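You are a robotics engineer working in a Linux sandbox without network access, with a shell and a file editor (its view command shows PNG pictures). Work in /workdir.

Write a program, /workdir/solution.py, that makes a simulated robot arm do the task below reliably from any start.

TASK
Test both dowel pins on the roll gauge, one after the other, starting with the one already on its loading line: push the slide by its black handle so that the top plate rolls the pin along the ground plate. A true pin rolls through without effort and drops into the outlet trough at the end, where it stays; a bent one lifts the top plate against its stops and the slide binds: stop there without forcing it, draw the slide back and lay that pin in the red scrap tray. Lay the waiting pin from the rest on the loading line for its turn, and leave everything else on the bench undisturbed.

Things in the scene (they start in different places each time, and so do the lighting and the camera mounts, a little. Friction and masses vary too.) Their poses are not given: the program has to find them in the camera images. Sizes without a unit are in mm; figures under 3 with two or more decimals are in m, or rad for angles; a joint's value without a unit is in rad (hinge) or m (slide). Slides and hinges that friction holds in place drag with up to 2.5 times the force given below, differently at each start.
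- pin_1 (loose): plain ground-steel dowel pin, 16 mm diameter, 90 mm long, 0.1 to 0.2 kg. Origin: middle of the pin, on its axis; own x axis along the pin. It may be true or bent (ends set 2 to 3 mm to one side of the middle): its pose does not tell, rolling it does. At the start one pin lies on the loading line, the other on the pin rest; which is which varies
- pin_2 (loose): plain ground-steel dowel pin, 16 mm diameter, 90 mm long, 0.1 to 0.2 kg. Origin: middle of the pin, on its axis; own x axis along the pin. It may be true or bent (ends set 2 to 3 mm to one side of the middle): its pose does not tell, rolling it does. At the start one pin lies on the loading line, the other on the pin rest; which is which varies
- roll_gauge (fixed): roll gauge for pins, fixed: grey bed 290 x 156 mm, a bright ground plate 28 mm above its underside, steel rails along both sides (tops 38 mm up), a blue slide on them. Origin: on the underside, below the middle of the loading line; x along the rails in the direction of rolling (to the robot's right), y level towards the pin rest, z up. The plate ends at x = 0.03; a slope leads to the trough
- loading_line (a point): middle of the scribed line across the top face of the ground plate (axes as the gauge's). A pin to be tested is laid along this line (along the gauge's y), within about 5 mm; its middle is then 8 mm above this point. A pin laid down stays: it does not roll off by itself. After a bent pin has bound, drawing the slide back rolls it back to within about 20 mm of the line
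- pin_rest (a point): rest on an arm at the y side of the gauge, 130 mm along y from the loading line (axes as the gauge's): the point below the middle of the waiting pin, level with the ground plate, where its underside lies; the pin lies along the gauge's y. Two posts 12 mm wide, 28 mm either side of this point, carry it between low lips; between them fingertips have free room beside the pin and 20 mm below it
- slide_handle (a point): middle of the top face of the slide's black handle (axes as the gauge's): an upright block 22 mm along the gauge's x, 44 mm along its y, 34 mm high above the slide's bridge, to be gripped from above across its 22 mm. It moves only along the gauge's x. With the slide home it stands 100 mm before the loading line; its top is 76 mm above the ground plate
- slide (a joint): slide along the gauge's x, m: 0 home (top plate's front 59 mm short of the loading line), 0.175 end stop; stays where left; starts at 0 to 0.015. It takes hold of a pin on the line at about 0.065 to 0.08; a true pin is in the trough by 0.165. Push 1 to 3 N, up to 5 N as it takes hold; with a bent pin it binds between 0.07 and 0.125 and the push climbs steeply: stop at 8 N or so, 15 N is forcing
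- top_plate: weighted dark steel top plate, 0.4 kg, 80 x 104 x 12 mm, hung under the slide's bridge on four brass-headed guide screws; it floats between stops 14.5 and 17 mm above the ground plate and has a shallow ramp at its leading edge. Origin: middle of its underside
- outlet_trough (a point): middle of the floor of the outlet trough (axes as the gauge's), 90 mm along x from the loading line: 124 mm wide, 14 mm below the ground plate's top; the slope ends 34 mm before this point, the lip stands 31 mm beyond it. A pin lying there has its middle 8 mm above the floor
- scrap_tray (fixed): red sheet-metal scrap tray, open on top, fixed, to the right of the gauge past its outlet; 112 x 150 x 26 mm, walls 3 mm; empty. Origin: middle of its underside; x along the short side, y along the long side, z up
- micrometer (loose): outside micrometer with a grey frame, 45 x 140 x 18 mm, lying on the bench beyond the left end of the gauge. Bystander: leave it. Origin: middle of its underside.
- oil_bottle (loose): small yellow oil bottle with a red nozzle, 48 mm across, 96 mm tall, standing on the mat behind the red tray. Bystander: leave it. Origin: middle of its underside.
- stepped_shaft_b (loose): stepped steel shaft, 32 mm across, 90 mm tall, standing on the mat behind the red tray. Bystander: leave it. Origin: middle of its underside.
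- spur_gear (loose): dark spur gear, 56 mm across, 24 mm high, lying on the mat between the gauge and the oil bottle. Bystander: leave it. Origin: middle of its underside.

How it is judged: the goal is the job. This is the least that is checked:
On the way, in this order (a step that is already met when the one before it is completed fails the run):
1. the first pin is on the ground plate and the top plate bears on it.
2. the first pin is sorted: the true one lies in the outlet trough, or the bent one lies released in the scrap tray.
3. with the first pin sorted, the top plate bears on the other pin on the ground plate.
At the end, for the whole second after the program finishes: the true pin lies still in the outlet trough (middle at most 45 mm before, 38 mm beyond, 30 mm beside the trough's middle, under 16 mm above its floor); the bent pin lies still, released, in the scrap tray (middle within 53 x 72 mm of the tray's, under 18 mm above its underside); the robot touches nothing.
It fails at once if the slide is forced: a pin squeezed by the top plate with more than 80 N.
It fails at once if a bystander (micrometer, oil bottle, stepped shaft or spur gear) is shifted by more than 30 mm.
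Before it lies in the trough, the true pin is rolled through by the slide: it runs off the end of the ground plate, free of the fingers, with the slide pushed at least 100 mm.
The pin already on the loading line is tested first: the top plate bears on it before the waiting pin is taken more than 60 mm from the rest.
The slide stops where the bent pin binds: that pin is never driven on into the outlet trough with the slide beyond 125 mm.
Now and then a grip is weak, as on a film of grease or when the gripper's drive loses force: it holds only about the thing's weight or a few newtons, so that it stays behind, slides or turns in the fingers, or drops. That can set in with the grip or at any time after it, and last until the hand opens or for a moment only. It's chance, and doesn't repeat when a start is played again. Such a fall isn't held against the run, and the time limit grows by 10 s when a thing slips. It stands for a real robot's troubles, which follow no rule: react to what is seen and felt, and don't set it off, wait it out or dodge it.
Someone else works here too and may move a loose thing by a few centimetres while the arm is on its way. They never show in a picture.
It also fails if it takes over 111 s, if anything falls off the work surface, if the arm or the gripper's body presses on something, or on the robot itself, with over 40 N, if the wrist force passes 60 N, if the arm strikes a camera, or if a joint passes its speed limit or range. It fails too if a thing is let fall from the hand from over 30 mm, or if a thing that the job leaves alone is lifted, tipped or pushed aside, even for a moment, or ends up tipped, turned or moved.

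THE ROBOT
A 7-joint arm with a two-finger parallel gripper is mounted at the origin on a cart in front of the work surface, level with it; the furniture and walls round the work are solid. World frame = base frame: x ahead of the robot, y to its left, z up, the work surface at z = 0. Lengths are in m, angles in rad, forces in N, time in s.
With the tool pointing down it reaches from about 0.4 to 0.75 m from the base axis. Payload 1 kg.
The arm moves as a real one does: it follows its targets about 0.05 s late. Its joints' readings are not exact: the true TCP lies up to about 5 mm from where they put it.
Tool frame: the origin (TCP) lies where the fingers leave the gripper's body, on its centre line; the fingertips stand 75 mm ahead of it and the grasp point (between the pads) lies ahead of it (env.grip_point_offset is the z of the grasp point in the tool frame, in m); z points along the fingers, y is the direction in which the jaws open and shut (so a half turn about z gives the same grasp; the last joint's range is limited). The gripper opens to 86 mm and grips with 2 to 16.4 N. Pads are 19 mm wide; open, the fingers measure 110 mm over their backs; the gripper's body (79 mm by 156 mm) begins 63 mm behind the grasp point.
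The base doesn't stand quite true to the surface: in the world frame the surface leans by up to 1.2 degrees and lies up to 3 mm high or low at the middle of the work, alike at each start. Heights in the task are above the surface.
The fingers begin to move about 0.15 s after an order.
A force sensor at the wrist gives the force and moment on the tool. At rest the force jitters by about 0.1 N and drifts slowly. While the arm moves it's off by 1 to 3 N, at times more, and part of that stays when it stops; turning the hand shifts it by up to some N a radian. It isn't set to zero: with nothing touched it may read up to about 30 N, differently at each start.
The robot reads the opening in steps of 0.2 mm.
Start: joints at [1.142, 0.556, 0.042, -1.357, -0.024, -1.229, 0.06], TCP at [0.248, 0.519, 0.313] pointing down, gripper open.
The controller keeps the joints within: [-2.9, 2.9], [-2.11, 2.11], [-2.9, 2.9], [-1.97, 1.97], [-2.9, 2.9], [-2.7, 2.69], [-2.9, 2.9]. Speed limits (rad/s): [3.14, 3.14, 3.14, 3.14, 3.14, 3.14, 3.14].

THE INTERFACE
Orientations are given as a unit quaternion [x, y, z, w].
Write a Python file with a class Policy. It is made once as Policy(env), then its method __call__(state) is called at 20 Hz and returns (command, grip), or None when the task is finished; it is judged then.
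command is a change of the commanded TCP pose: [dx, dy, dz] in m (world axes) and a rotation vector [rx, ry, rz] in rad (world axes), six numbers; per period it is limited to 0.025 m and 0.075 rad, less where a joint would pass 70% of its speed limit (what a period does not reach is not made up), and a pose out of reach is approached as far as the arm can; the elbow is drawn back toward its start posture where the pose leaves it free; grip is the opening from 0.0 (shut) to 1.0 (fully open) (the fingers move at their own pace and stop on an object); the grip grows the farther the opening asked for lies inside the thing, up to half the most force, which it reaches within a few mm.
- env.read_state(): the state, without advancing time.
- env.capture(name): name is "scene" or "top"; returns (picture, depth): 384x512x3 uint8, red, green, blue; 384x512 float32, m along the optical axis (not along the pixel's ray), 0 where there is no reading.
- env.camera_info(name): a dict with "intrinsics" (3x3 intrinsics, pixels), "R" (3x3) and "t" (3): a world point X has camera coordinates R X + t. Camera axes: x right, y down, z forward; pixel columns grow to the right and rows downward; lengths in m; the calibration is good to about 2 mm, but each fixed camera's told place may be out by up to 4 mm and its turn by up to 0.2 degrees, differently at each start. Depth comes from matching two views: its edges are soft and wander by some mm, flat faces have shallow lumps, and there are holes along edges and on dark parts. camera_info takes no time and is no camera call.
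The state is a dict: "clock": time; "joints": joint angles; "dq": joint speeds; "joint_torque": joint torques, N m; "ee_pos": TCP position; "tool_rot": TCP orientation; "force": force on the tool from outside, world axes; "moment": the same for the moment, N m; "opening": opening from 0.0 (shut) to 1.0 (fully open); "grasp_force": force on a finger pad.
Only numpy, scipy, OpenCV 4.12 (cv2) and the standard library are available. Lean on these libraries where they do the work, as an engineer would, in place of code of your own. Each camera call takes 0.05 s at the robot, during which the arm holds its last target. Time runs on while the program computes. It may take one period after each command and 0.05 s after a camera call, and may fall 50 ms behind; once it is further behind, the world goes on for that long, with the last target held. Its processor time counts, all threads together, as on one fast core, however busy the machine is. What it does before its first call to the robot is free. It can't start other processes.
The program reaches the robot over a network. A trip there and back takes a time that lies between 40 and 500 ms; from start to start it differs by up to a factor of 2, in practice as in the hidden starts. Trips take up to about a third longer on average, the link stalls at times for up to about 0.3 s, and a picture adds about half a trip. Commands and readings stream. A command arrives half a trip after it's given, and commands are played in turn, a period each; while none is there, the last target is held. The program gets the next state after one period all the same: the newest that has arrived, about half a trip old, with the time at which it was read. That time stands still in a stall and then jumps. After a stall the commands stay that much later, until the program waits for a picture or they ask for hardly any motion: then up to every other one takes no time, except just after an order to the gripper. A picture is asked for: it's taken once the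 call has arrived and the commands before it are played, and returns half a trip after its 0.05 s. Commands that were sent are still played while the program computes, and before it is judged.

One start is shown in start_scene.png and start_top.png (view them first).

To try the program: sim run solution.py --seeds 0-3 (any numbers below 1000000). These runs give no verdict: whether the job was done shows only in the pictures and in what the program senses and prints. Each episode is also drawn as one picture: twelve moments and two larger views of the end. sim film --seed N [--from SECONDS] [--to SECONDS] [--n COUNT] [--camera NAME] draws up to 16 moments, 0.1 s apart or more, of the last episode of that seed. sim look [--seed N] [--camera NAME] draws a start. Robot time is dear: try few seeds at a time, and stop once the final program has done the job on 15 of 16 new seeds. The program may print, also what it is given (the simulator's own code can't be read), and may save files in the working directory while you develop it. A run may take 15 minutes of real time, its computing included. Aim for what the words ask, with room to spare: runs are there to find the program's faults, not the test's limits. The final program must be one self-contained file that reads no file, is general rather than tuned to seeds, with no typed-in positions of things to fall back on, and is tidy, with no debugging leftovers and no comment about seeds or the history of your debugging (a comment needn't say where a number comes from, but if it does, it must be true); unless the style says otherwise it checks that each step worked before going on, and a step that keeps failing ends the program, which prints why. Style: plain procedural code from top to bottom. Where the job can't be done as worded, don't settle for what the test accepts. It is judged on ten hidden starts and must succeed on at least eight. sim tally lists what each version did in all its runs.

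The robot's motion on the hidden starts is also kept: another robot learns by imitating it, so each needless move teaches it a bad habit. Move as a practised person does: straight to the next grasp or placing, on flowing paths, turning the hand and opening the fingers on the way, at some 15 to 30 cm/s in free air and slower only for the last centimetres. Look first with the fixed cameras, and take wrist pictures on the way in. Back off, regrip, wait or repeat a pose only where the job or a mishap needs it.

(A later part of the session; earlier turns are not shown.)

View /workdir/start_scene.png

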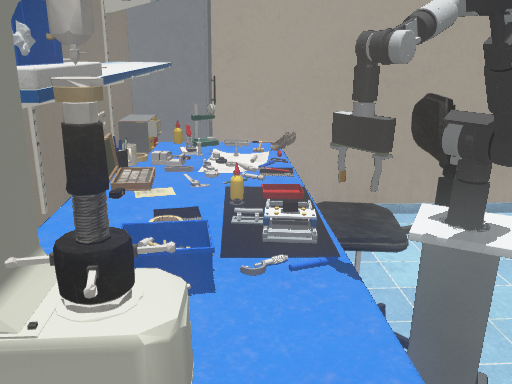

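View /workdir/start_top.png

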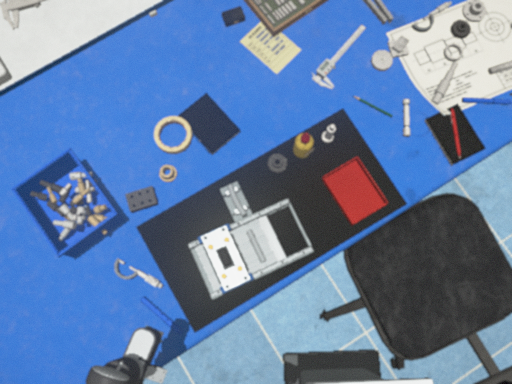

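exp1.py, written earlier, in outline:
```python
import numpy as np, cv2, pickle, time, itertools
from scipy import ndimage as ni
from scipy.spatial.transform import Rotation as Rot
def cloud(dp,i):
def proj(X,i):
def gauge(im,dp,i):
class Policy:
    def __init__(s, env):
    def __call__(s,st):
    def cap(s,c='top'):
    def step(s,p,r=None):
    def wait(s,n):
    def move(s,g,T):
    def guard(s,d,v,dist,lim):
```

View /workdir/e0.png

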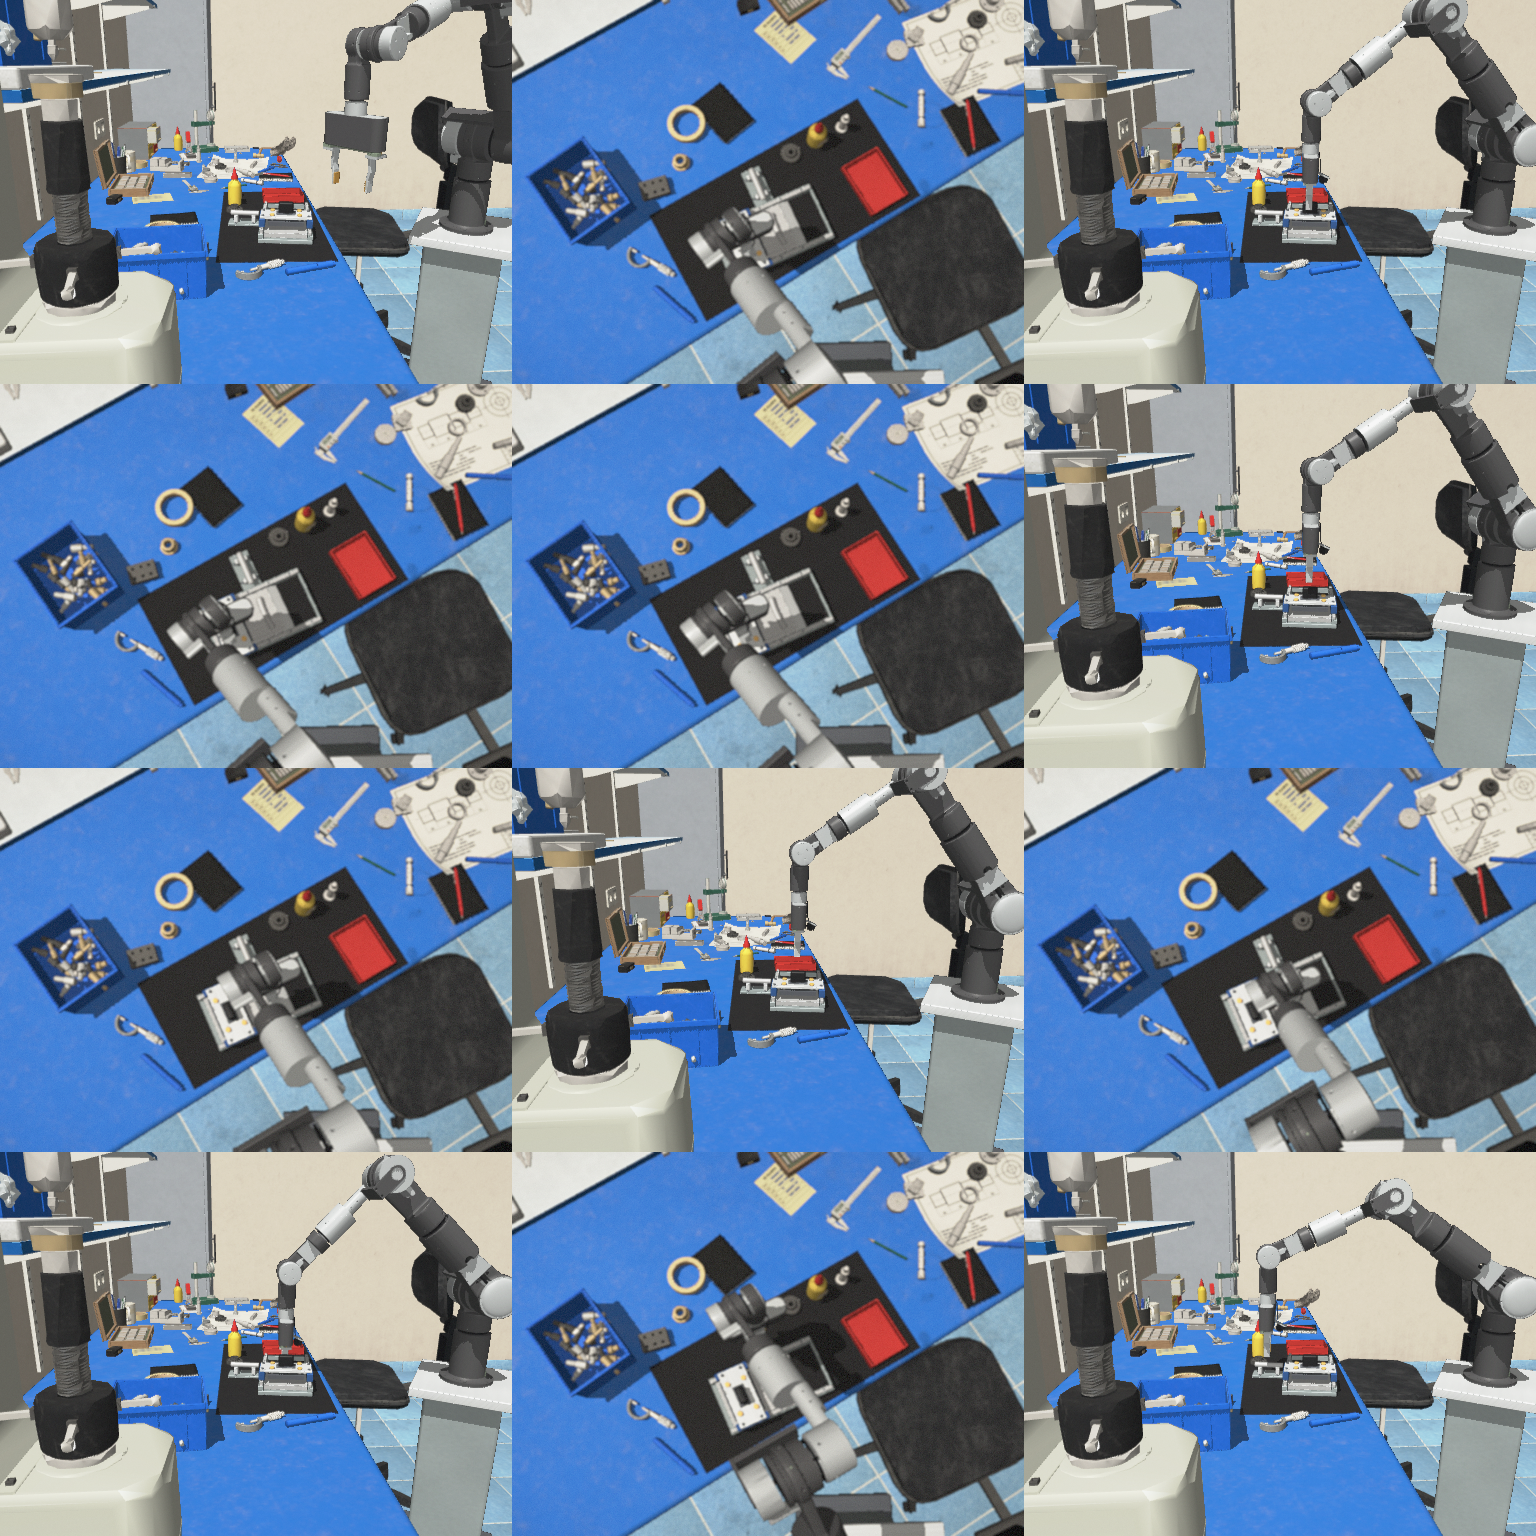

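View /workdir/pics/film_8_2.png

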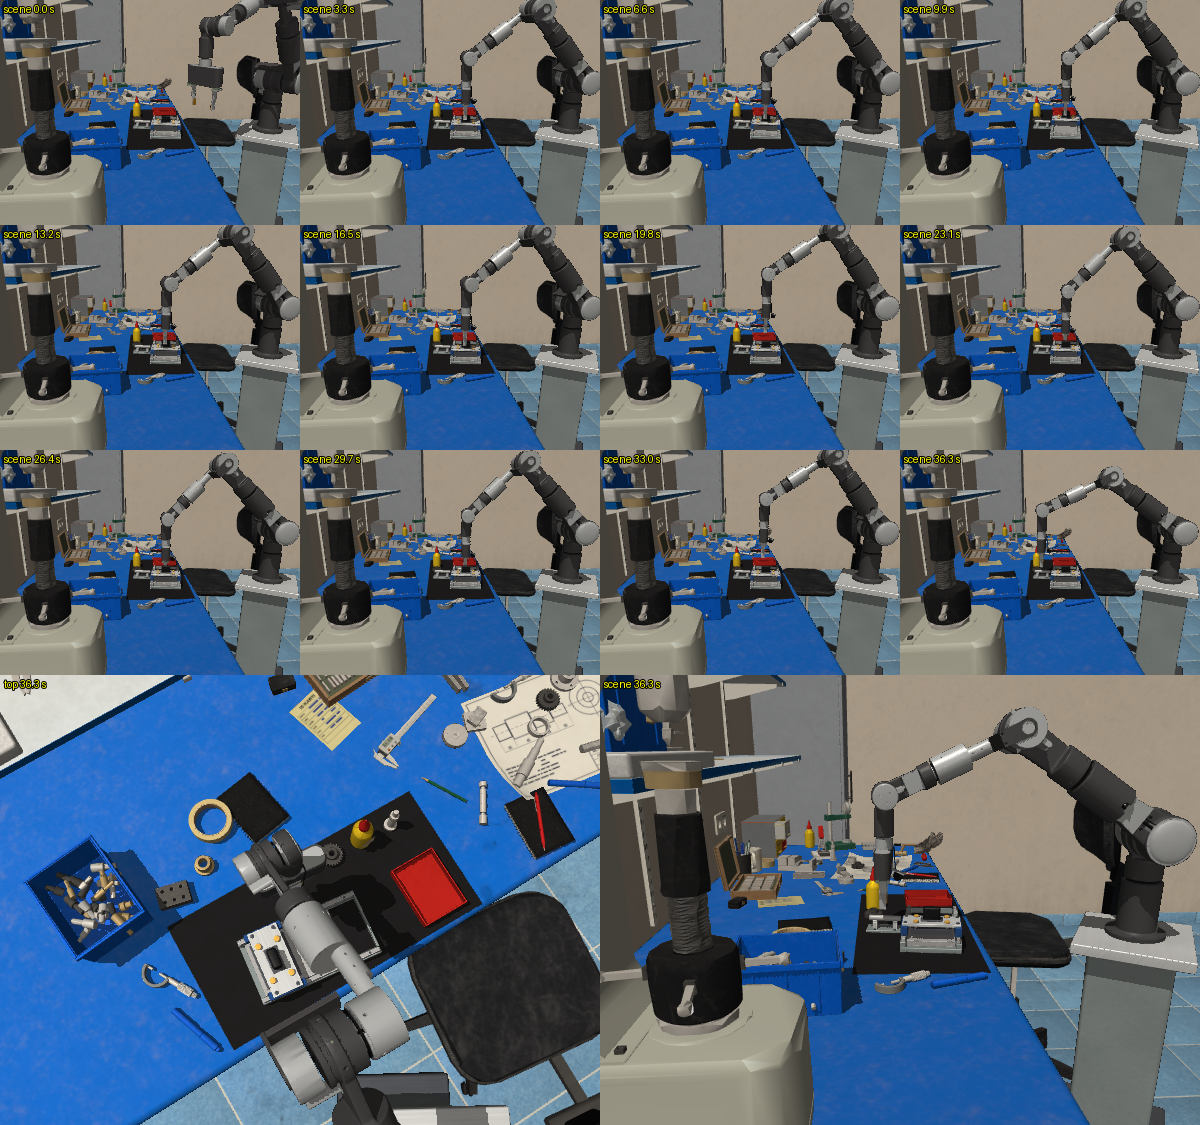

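```bash
cd /workdir; cat > v3.py <<'E'
import pickle,glob,numpy as np,cv2
from exp1 import *
np.set_printoptions(precision=4,suppress=True,linewidth=200)
S=[]
for f in sorted(glob.glob('data/c_*.pkl')):
    d=pickle.load(open(f,'rb'));S.append(((*d['top'][0],d['top_info']),(*d['scene'][0],d['scene_info'])))
for f in sorted(glob.glob('data/e_*.pkl')):
    d=pickle.load(open(f,'rb'))
    for p in d['pics'][:2]: print(p[5]['clock'],p[5]['ee_pos'],p[5]['tool_rot'])
    for l in d['log'][:5]: print(l[4]['clock'],l[4]['ee_pos'],l[4]['tool_rot'])
    l=d['log'][-1];print((Rot.from_quat(l[4]['tool_rot'])*Rot.from_quat(l[2]).inv()).as_rotvec(),l[4]['joints'])
rows=[]
for t,s in S:
    o,R,s0=gauge(*t)
    r=[]
    for X in [np.array([.248,.519,.28]),o+R@[s0-.1,0.03,.06]]:
        u,v=proj(X,s[2]).astype(int)
        r.append(cv2.resize(s[0][v-25:v+25,u-45:u+45],None,fx=6,fy=6,interpolation=cv2.INTER_NEAREST))
    rows.append(np.hstack(r))
cv2.imwrite('a.png',np.vstack(rows)[...,::-1])
r=[]
for p in d['pics'][3:]:
    if p[1]=='scene':
        u,v=proj(d['o']+d['R']@[0,.05,.1],p[4]).astype(int);r.append(cv2.resize(p[2][v-50:v+50,u-50:u+50],None,fx=5,fy=5,interpolation=cv2.INTER_NEAREST))
for f in sorted(glob.glob('data/e_*.pkl')):
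    d=pickle.load(open(f,'rb'))
    for p in d['pics'][4:6]:
        gy,gx=np.mgrid[250:-250:-1,-250:250]*.0007;gy+=.03
        r.append(cv2.remap(p[2],proj(np.stack([gx,gy,0*gx+.036],-1)@d['R'].T+d['o'],p[4]),None,cv2.INTER_CUBIC))
cv2.imwrite('b.png',np.vstack([np.hstack(r[i:i+3]) for i in (0,3,6)])[...,::-1])
E
python3 v3.py
```

View /workdir/a.png

View /workdir/b.png

```text
0.275 [0.2471 0.5197 0.3075] [ 0.8457  0.5336 -0.0047  0.0016]
0.6167 [0.2469 0.5197 0.3072] [ 0.8457  0.5337 -0.0051  0.0017]
0.0 [0.2466 0.5193 0.3064] [ 0.8457  0.5337 -0.006   0.0021]
0.6667 [0.2469 0.5197 0.3073] [ 0.8457  0.5336 -0.005   0.0016]
0.7167 [0.2469 0.5196 0.3071] [ 0.8457  0.5336 -0.0052  0.0018]
0.7667 [0.2469 0.5196 0.307 ] [ 0.8457  0.5336 -0.0053  0.0018]
0.8167 [0.2469 0.5197 0.3073] [ 0.8457  0.5336 -0.0051  0.0017]
[ 0.0025 -0.0129 -0.0006] [ 0.4118  0.9728  0.1197 -1.0316 -0.0964 -1.1259  0.1252]
0.3083 [0.247  0.5196 0.3074] [ 0.8457  0.5336 -0.0049  0.0016]
0.7167 [0.2469 0.5196 0.3071] [ 0.8457  0.5336 -0.0052  0.0018]
0.0 [0.2466 0.5193 0.3064] [ 0.8457  0.5337 -0.006   0.0021]
0.7667 [0.2469 0.5196 0.307 ] [ 0.8457  0.5336 -0.0053  0.0018]
0.825 [0.2469 0.5197 0.3073] [ 0.8457  0.5337 -0.005   0.0017]
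0.875 [0.2469 0.5196 0.3072] [ 0.8457  0.5336 -0.0051  0.0017]
0.9333 [0.2469 0.5196 0.3071] [ 0.8457  0.5336 -0.0053  0.0018]
[ 0.0027 -0.0125 -0.0006] [ 0.516   0.9485  0.1054 -1.0794 -0.0871 -1.1048  0.1987]
```

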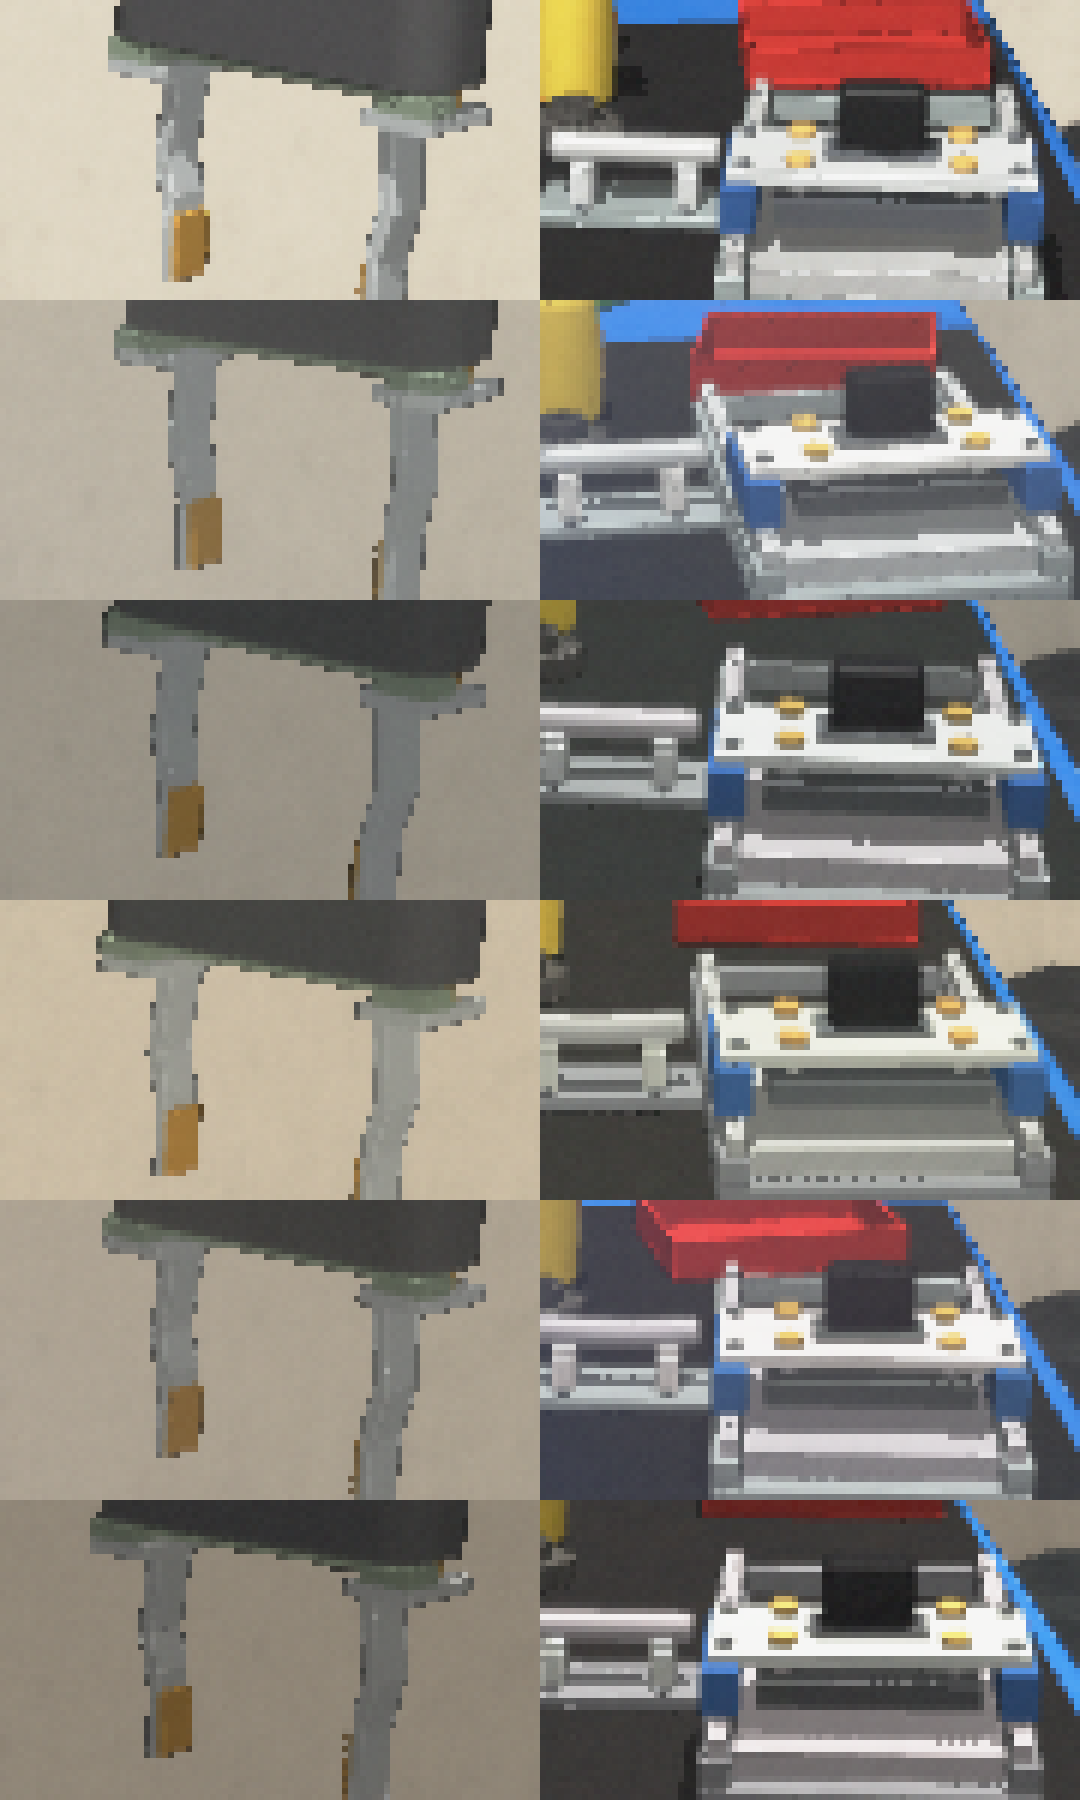

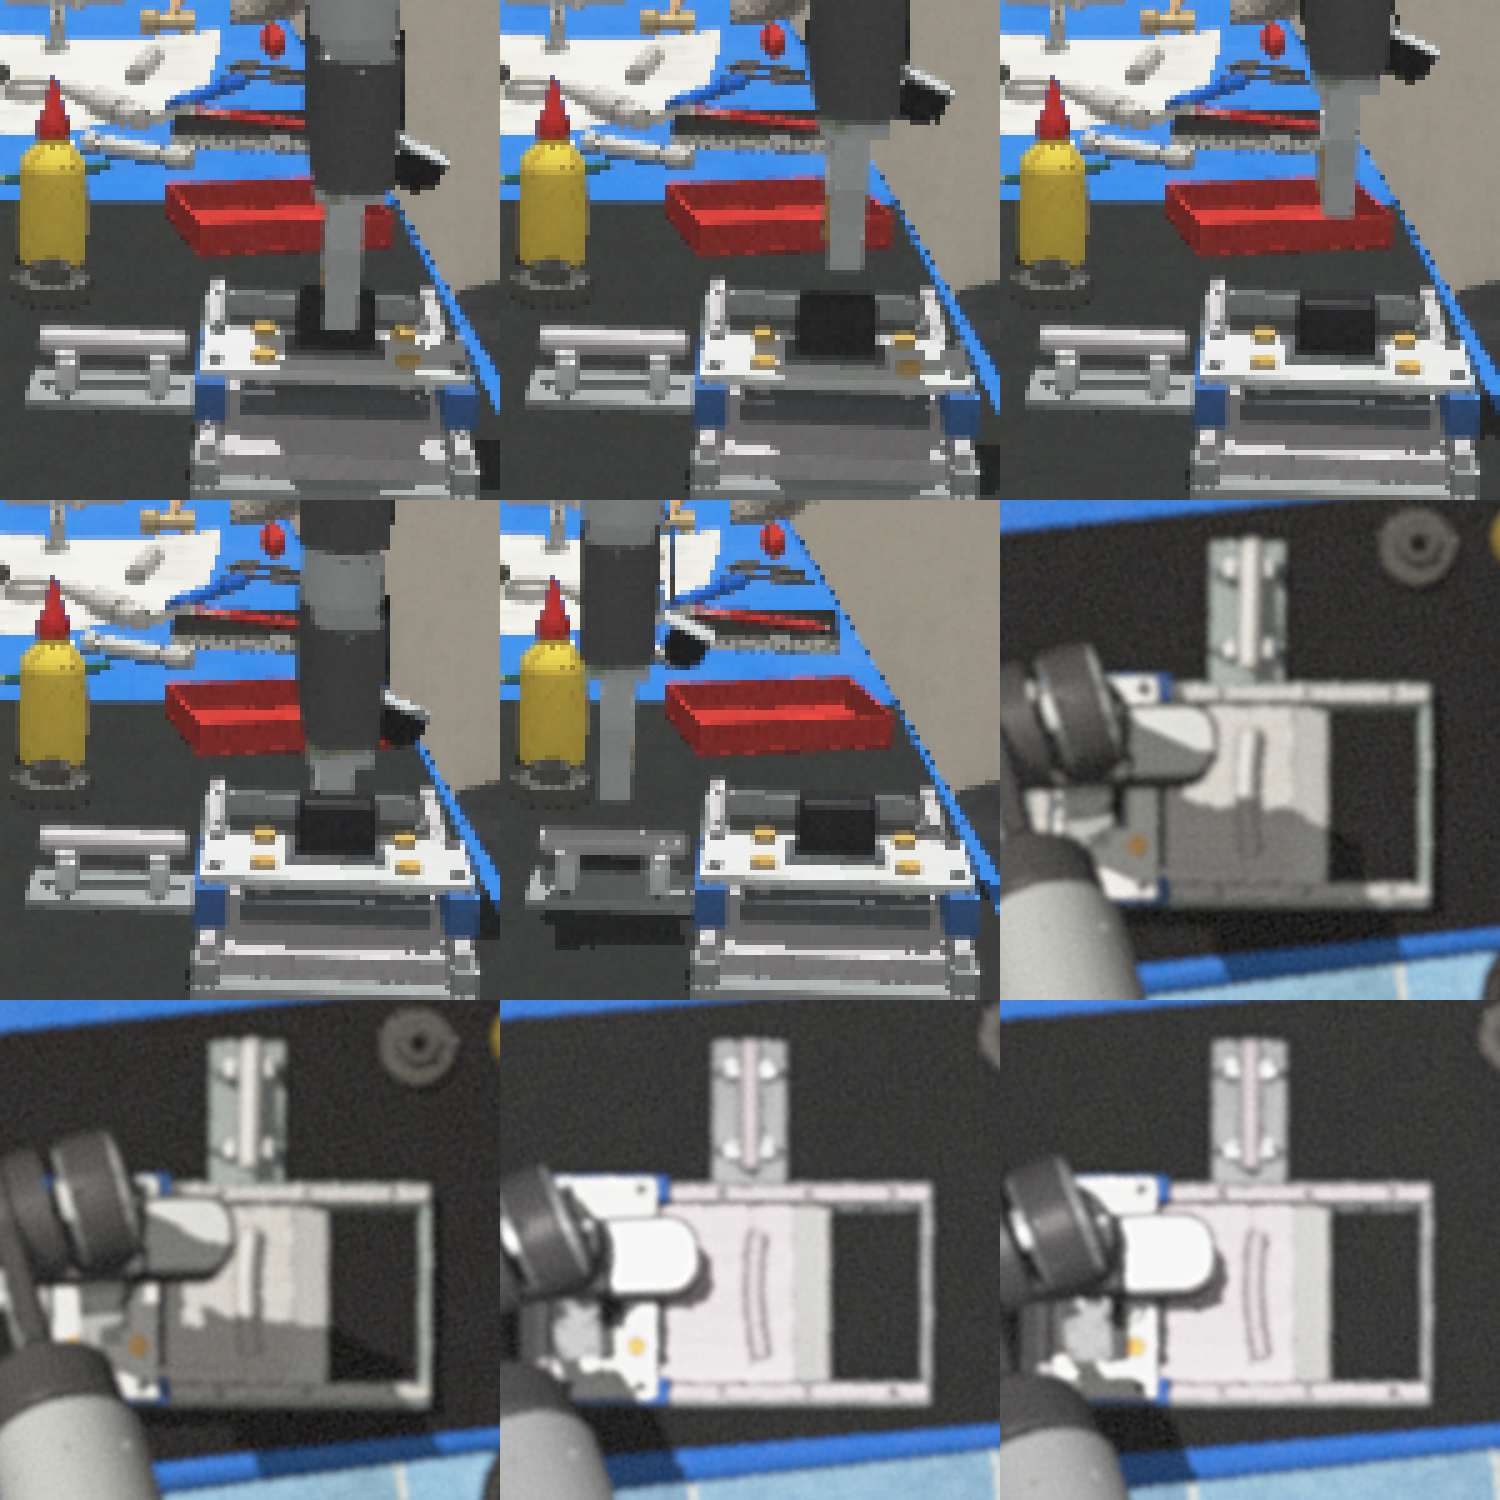

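```bash
cd /workdir; cat > v4.py <<'E'
import pickle,glob,numpy as np,cv2
from exp1 import *
np.set_printoptions(precision=1,suppress=True,linewidth=200)
S=[]
for f in sorted(glob.glob('data/c_*.pkl')):
    d=pickle.load(open(f,'rb'));st=dict(d['state']);st['ee_pos']=np.array([.2469,.5196,.3071]);st['tool_rot']=[ 0.8457,0.5336,-0.0052,0.0018]
    for k in (0,1): S.append(((*d['top'][k],d['top_info']),(*d['scene'][k],d['scene_info']),st))
for f in sorted(glob.glob('data/e_*.pkl')):
    d=pickle.load(open(f,'rb'));S.append((d['pics'][0][2:5],d['pics'][1][2:5],d['pics'][1][5]))
def blob(im,uv,rx,ry):
    u,v=np.round(uv).astype(int);w=im[v-ry:v+ry+1,u-rx:u+rx+1].astype(float)
    y=np.log((w[...,0]+15)/(w[...,2]+15));m=y>(np.median(y)+np.sort(y.ravel())[-4])/2
    l,n=ni.label(m);m=l==np.argmax(np.bincount(l[l>0]));c=ni.center_of_mass(m)
    return np.array([c[1]+u-rx,c[0]+v-ry]),m
def off(X,uv,i):
    z=(i['R']@X+i['t'])[2];return i['R'].T@(z*np.linalg.solve(i['intrinsics'],[*uv,1])-i['t'])-X
for t,s,st in S:
    o,R,s0=gauge(*t)
    X=st['ee_pos']+Rot.from_quat(st['tool_rot']).apply([0,.044,.062])
    uv,m=blob(s[0],proj(X,s[2]),10,14);dp=off(X,uv,s[2])
    ds=[]
    for a in(-1,1):
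        for b in(-1,1):
            X=o+R@[s0-.1+.022*a,.04*b,.075];ds.append(X)
    ds=np.array(ds);uvs=proj(ds,s[2]);f=s[0].astype(np.float32);y=cv2.GaussianBlur(np.log((f[...,0]+15)/(f[...,2]+15)),(0,0),1)
    g=np.stack(np.meshgrid(np.arange(-7,7,.1),np.arange(-7,7,.1)),-1)
    sc=sum(ni.map_coordinates(y,(g+p)[...,::-1].transpose(2,0,1)) for p in uvs);sh=g.reshape(-1,2)[sc.argmax()]
    e=off(ds.mean(0),proj(ds.mean(0),s[2])+sh,s[2])
    C=-s[2]['R'].T@s[2]['t'];ray=(ds.mean(0)-C)@R;c=(e-dp)@R;c-=ray*c[0]/ray[0]
    on=o+R@c
    print(o*1e3,m.sum(),m.sum(0).max(),dp@R*1e3,e@R*1e3,'corr',c*1e3,'zmid %.1f %.1f'%tuple(1e3*(q[2]+.0055*(q[0]-.5)-.0135*(q[1]-.25)) for q in (o,on)))
E
python3 v4.py
```

```text
[518.8 249.3  -3.2] 62 11 [-2.1 -1.9 -7.2] [ 6.3 -4.  19.8] corr [ 0.  -2.1 29.8] zmid -3.1 26.7
[518.7 249.3  -2.9] 64 12 [-2.1 -1.5 -7.4] [ 6.4 -6.9 19.9] corr [ 0.  -5.4 30.1] zmid -2.8 27.3
[533.5 225.1  -2.1] 64 11 [-1.4 -5.5 -2.8] [-2.3 -8.1 -4.9] corr [ 0.  -2.7 -2.3] zmid -1.6 -3.9
[533.4 224.9  -1.9] 64 11 [-1.4 -5.5 -2.8] [-2.3 -8.1 -5.2] corr [ 0.  -2.7 -2.6] zmid -1.4 -4.0
[477.9 301.4  -0.3] 62 11 [0.3 0.2 1. ] [-0.1  3.7  0.2] corr [ 0.   3.5 -1. ] zmid -1.1 -2.1
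[477.8 301.4  -0.3] 62 11 [0.3 0.2 1. ] [-0.1  3.7  0.2] corr [ 0.   3.5 -1. ] zmid -1.1 -2.1
[489.8 283.8  -6.9] 60 11 [-1.6  1.1 -5.3] [0.4 2.9 1.1] corr [0.  1.9 7.1] zmid -7.4 -0.3
[489.8 283.8  -6.8] 60 11 [-1.5  1.3 -5.1] [0.4 2.9 1.1] corr [0.  1.8 6.9] zmid -7.3 -0.4
[504.7 245.3  -0.6] 59 11 [ 0.4 -0.5  1.1] [-0.2  5.4 -0. ] corr [ 0.   5.9 -1.3] zmid -0.5 -1.8
[504.7 245.3  -0.6] 59 11 [ 0.4 -0.5  1.2] [-0.2  5.4 -0. ] corr [ 0.   5.9 -1.4] zmid -0.5 -2.0
[474.4 309.   -2.4] 60 11 [-0.3  3.9  0.2] [0.1 5.4 2. ] corr [0.  1.4 1.9] zmid -3.3 -1.4
[474.5 309.   -2.3] 59 11 [-0.1  3.8  0.7] [0.1 5.4 2. ] corr [0.  1.5 1.4] zmid -3.3 -1.8
[518.8 249.3  -3.2] 62 11 [-2.1 -1.5 -7.2] [ 5.9  1.1 19.8] corr [ 0.   2.5 29.7] zmid -3.1 26.6
[477.9 301.4  -0.3] 64 11 [0.2 0.1 0.7] [-0.1  3.7  0.2] corr [ 0.   3.6 -0.6] zmid -1.1 -1.7
```

```bash
cd /workdir; sed -i 's/y=cv2.GaussianBlur(np.log((f\[...,0\]+15)/y=cv2.GaussianBlur(np.log((f[...,:2].min(-1)+15)/' v4.py; python3 v4.py; python3 - <<'E'
import pickle,glob,numpy as np,cv2
from exp1 import *
r=[]
for f in sorted(glob.glob('data/e_*.pkl')):
    d=pickle.load(open(f,'rb'));row=[]
    for p in d['pics']:
        if p[1]=='scene' and p[0] in('','close','rest'):
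            st=p[5];T=Rot.from_quat(st['tool_rot']);h=st['opening']*.043
            sg=1 if p[0]=='' else -1
            X=st['ee_pos']+T.apply([[a*.0095,sg*(h+(0 if sg>0 else .006)),z] for a in(-1,1) for z in(.075,.05,0)])
            uv=proj(X,p[4]);u,v=uv.mean(0).astype(int)
            a=cv2.resize(p[2][v-25:v+25,u-20:u+20],None,fx=12,fy=12,interpolation=cv2.INTER_NEAREST)
            for q in uv: cv2.circle(a,tuple(((q-[u-20,v-25]+.5)*12).astype(int)),3,(0,255,0),-1)
            row.append(a)
    r.append(np.hstack(row))
cv2.imwrite('a.png',np.vstack(r)[...,::-1])
E
```

View /workdir/a.png

```text
[518.8 249.3  -3.2] 62 11 [-2.1 -1.9 -7.2] [-2.  -2.8 -7.4] corr [ 0.  -1.  -0.1] zmid -3.1 -3.2
[518.7 249.3  -2.9] 64 12 [-2.1 -1.5 -7.4] [-2.1 -2.8 -7.6] corr [ 0.  -1.3 -0.3] zmid -2.8 -3.1
[533.5 225.1  -2.1] 64 11 [-1.4 -5.5 -2.8] [-2.2 -8.4 -4.6] corr [ 0. -3. -2.] zmid -1.6 -3.6
[533.4 224.9  -1.9] 64 11 [-1.4 -5.5 -2.8] [-2.3 -8.4 -4.9] corr [-0.  -3.  -2.3] zmid -1.4 -3.7
[477.9 301.4  -0.3] 62 11 [0.3 0.2 1. ] [-0.1  3.4  0.2] corr [ 0.   3.2 -1. ] zmid -1.1 -2.1
[477.8 301.4  -0.3] 62 11 [0.3 0.2 1. ] [-0.1  3.4  0.2] corr [ 0.   3.2 -1. ] zmid -1.1 -2.0
[489.8 283.8  -6.9] 60 11 [-1.6  1.1 -5.3] [0.4 2.9 1.4] corr [0.  1.9 7.4] zmid -7.4 0.0
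[489.8 283.8  -6.8] 60 11 [-1.5  1.3 -5.1] [0.4 2.9 1.1] corr [0.  1.8 6.9] zmid -7.3 -0.4
[504.7 245.3  -0.6] 59 11 [ 0.4 -0.5  1.1] [-0.1  5.4  0.3] corr [ 0.   5.9 -1. ] zmid -0.5 -1.5
[504.7 245.3  -0.6] 59 11 [ 0.4 -0.5  1.2] [-0.1  5.4  0.3] corr [ 0.   5.9 -1.1] zmid -0.5 -1.7
[474.4 309.   -2.4] 60 11 [-0.3  3.9  0.2] [0.3 5.4 2.5] corr [0.  1.5 2.5] zmid -3.3 -0.8
[474.5 309.   -2.3] 59 11 [-0.1  3.8  0.7] [0.2 5.4 2.3] corr [0.  1.5 1.7] zmid -3.3 -1.6
[518.8 249.3  -3.2] 62 11 [-2.1 -1.5 -7.2] [-2.  -2.8 -7.4] corr [ 0.  -1.3 -0.2] zmid -3.1 -3.3
[477.9 301.4  -0.3] 64 11 [0.2 0.1 0.7] [-0.1  3.4  0.2] corr [ 0.   3.3 -0.6] zmid -1.1 -1.7
```

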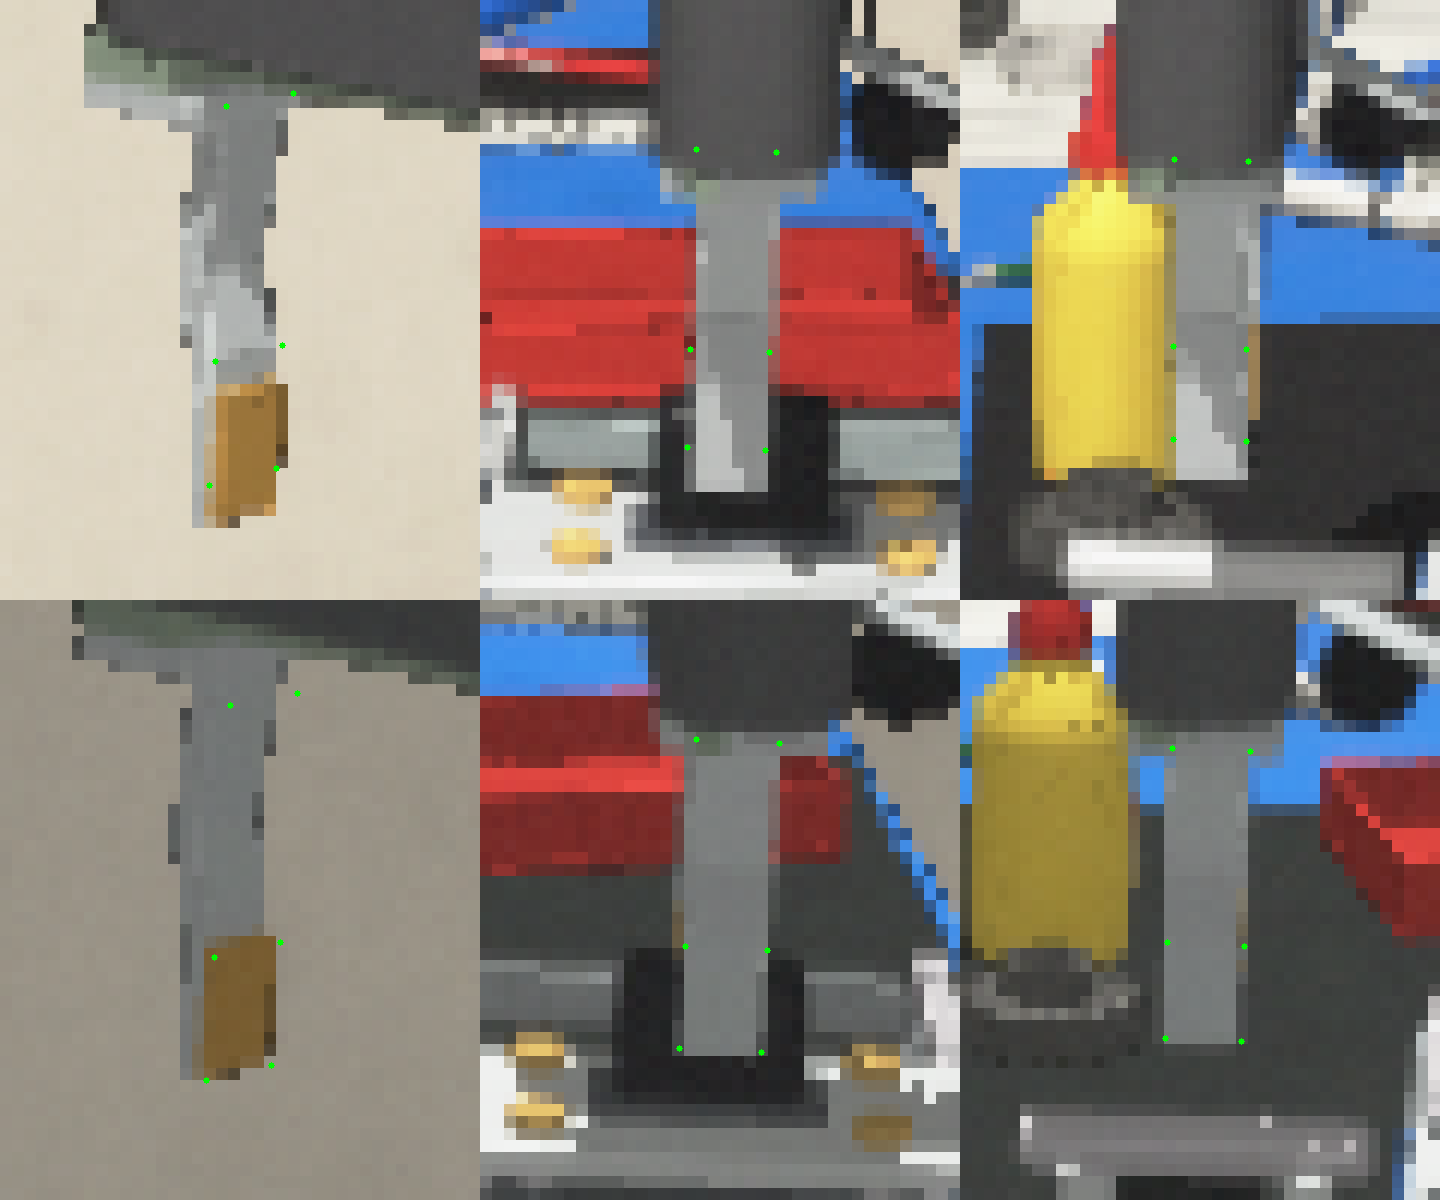

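```bash
cd /workdir; cat > v5.py <<'E'
import pickle,glob,numpy as np,cv2
from exp1 import *
np.set_printoptions(precision=0,suppress=True,linewidth=220)
Hs=[];Is=[];Js=[]
gy,gx=np.mgrid[200:-100:-1,-200:160]*.001
for f in sorted(glob.glob('data/c_*.pkl')):
    d=pickle.load(open(f,'rb'));i=d['top_info']
    for im,dp in d['top']:
        o,R,s0=gauge(im,dp,i);H=((cloud(dp,i)-o)@R)[...,2];H[dp==0]=np.nan
        uv=proj(np.stack([gx,gy,0*gx+.028],-1)@R.T+o,i)
        Hs.append(cv2.remap(H.astype(np.float32),uv,None,1));Is.append(cv2.remap(im,uv,None,2))
H=np.nanmean(Hs,0)*1e3;I=np.mean(Is,0)
print('x',gx[0,::4]*1e3);print('y-54',H[250:258].mean(0)[::4]);print('y0',H[190:210].mean(0)[::4]);print('y70',H[127:133].mean(0)[::4]);print('y130',H[60:80].mean(0)[160:240:4]);print('y102',H[95:101].mean(0)[160:240:4])
print('line',I[250:260].mean((0,2))[194:207])
for nm,p,c in [('y0',I[180:220].mean((0,2)),gx[0]),('y70',I[127:133].mean((0,2)),gx[0]),('y-70',I[267:273].mean((0,2)),gx[0]),('y130',I[60:80].mean((0,2)),gx[0]),('x90',I[:,270:310].mean((1,2)),gy[:,0]),('x-20',I[:,177:183].mean((1,2)),gy[:,0])]:
    g=ni.gaussian_filter1d(p,1,order=1);a=abs(g);print(nm,[(int(round(c[k]*1e3)),int(g[k])) for k in range(1,len(g)-1) if a[k]>5 and a[k]>=a[k-1] and a[k]>a[k+1]])
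z=cv2.applyColorMap(np.clip(H/50*255,0,255).astype(np.uint8),cv2.COLORMAP_TURBO)
cv2.imwrite('a.png',cv2.resize(np.hstack([I[...,::-1].astype(np.uint8),z]),None,fx=2.5,fy=2.5))
E
python3 v5.py
```

View /workdir/a.png

```text
x [-200. -196. -192. -188. -184. -180. -176. -172. -168. -164. -160. -156. -152. -148. -144. -140. -136. -132. -128. -124. -120. -116. -112. -108. -104. -100.  -96.  -92.  -88.  -84.  -80.  -76.  -72.  -68.  -64.  -60.
  -56.  -52.  -48.  -44.  -40.  -36.  -32.  -28.  -24.  -20.  -16.  -12.   -8.   -4.    0.    4.    8.   12.   16.   20.   24.   28.   32.   36.   40.   44.   48.   52.   56.   60.   64.   68.   72.   76.   80.   84.
   88.   92.   96.  100.  104.  108.  112.  116.  120.  124.  128.  132.  136.  140.  144.  148.  152.  156.]
y-54 [-1. -0. -1. -0. -1. -0. -1. -1.  2.  7. 12. 17. 22. 27. 31. 35. 40. 48. 56. 62. 67. 68. 69. 68. 68. 67. 67. 67. 67. 67. 68. 67. 67. 66. 64. 59. 51. 42. 35. 30. 27. 27. 27. 27. 27. 27. 27. 27. 27. 28. 29. 28. 28. 28.
 27. 28. 27. 27. 26. 24. 22. 21. 19. 19. 17. 17. 16. 16. 16. 16. 15. 15. 15. 14. 14. 14. 14. 14. 16. 19. 18. 12.  5.  2.  1.  1.  1.  1.  1. -0.]
y0 [  1.   1.   1.   1.   1.   2.   1.   2.   3.   7.  11.  15.  20.  25.  28.  33.  39.  48.  57.  64.  67.  70.  74.  79.  87.  94.  99. 101.  98.  92.  84.  76.  71.  68.  67.  63.  56.  46.  37.  31.  28.  27.  27.
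  27.  27.  28.  29.  32.  35.  39.  39.  38.  35.  31.  29.  28.  27.  27.  25.  23.  21.  19.  18.  16.  15.  15.  15.  15.  14.  14.  15.  15.  14.  14.  14.  14.  14.  14.  16.  18.  19.  18.  12.   4.   2.   1.
   1.   1.   0.  -0.]
y70 [ 1.  1.  1.  1.  1.  1.  2.  4. 11. 21. 28. 32. 33. 33. 37. 43. 51. 58. 62. 66. 68. 70. 70. 70. 70. 69. 69. 69. 68. 67. 68. 67. 66. 67. 65. 63. 60. 54. 46. 39. 35. 33. 33. 32. 32. 32. 32. 31. 32. 32. 31. 32. 32. 31.
 31. 32. 32. 31. 32. 31. 32. 33. 32. 32. 32. 31. 30. 30. 30. 30. 30. 30. 29. 29. 30. 30. 29. 29. 30. 28. 26. 18.  9.  3.  1. -0.  0.  0. -0.  0.]
y130 [ 1.  2.  3.  5.  8.  9. 12. 19. 30. 37. 38. 32. 23. 14. 10.  7.  5.  3.  2.  1.]
y102 [ 1.  2.  5.  9. 13. 20. 25. 30. 36. 39. 39. 36. 31. 25. 17. 10.  6.  3.  2.  1.]
line [223. 222. 220. 219. 218. 217. 217. 218. 220. 222. 223. 223. 224.]
y0 [(-163, 19), (-151, 7), (-129, 7), (-106, -14), (-78, 14), (-57, -10), (-47, 6), (11, 6), (56, -24), (119, 18), (128, -19)]
y70 [(-164, 24), (-143, -10), (-129, 9), (-55, -10), (-44, 6), (-23, -8), (-17, 8), (37, -7), (44, 6), (98, -7), (104, 7), (127, -23)]
y-70 [(-164, 25), (-143, -9), (-129, 9), (-56, -9), (-45, 5), (-23, -6), (-17, 6), (38, -7), (43, 7), (98, -7), (104, 5), (127, -24)]
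y130 [(-28, 18), (-5, 10), (4, -10), (25, -18)]
x90 [(79, 21), (66, -18), (58, -7), (-62, 23), (-79, -18), (-97, 6)]
x-20 [(179, 19), (158, -7), (150, 7), (103, -7), (94, 7), (68, -7), (62, 15), (-61, -8), (-79, -18)]
```

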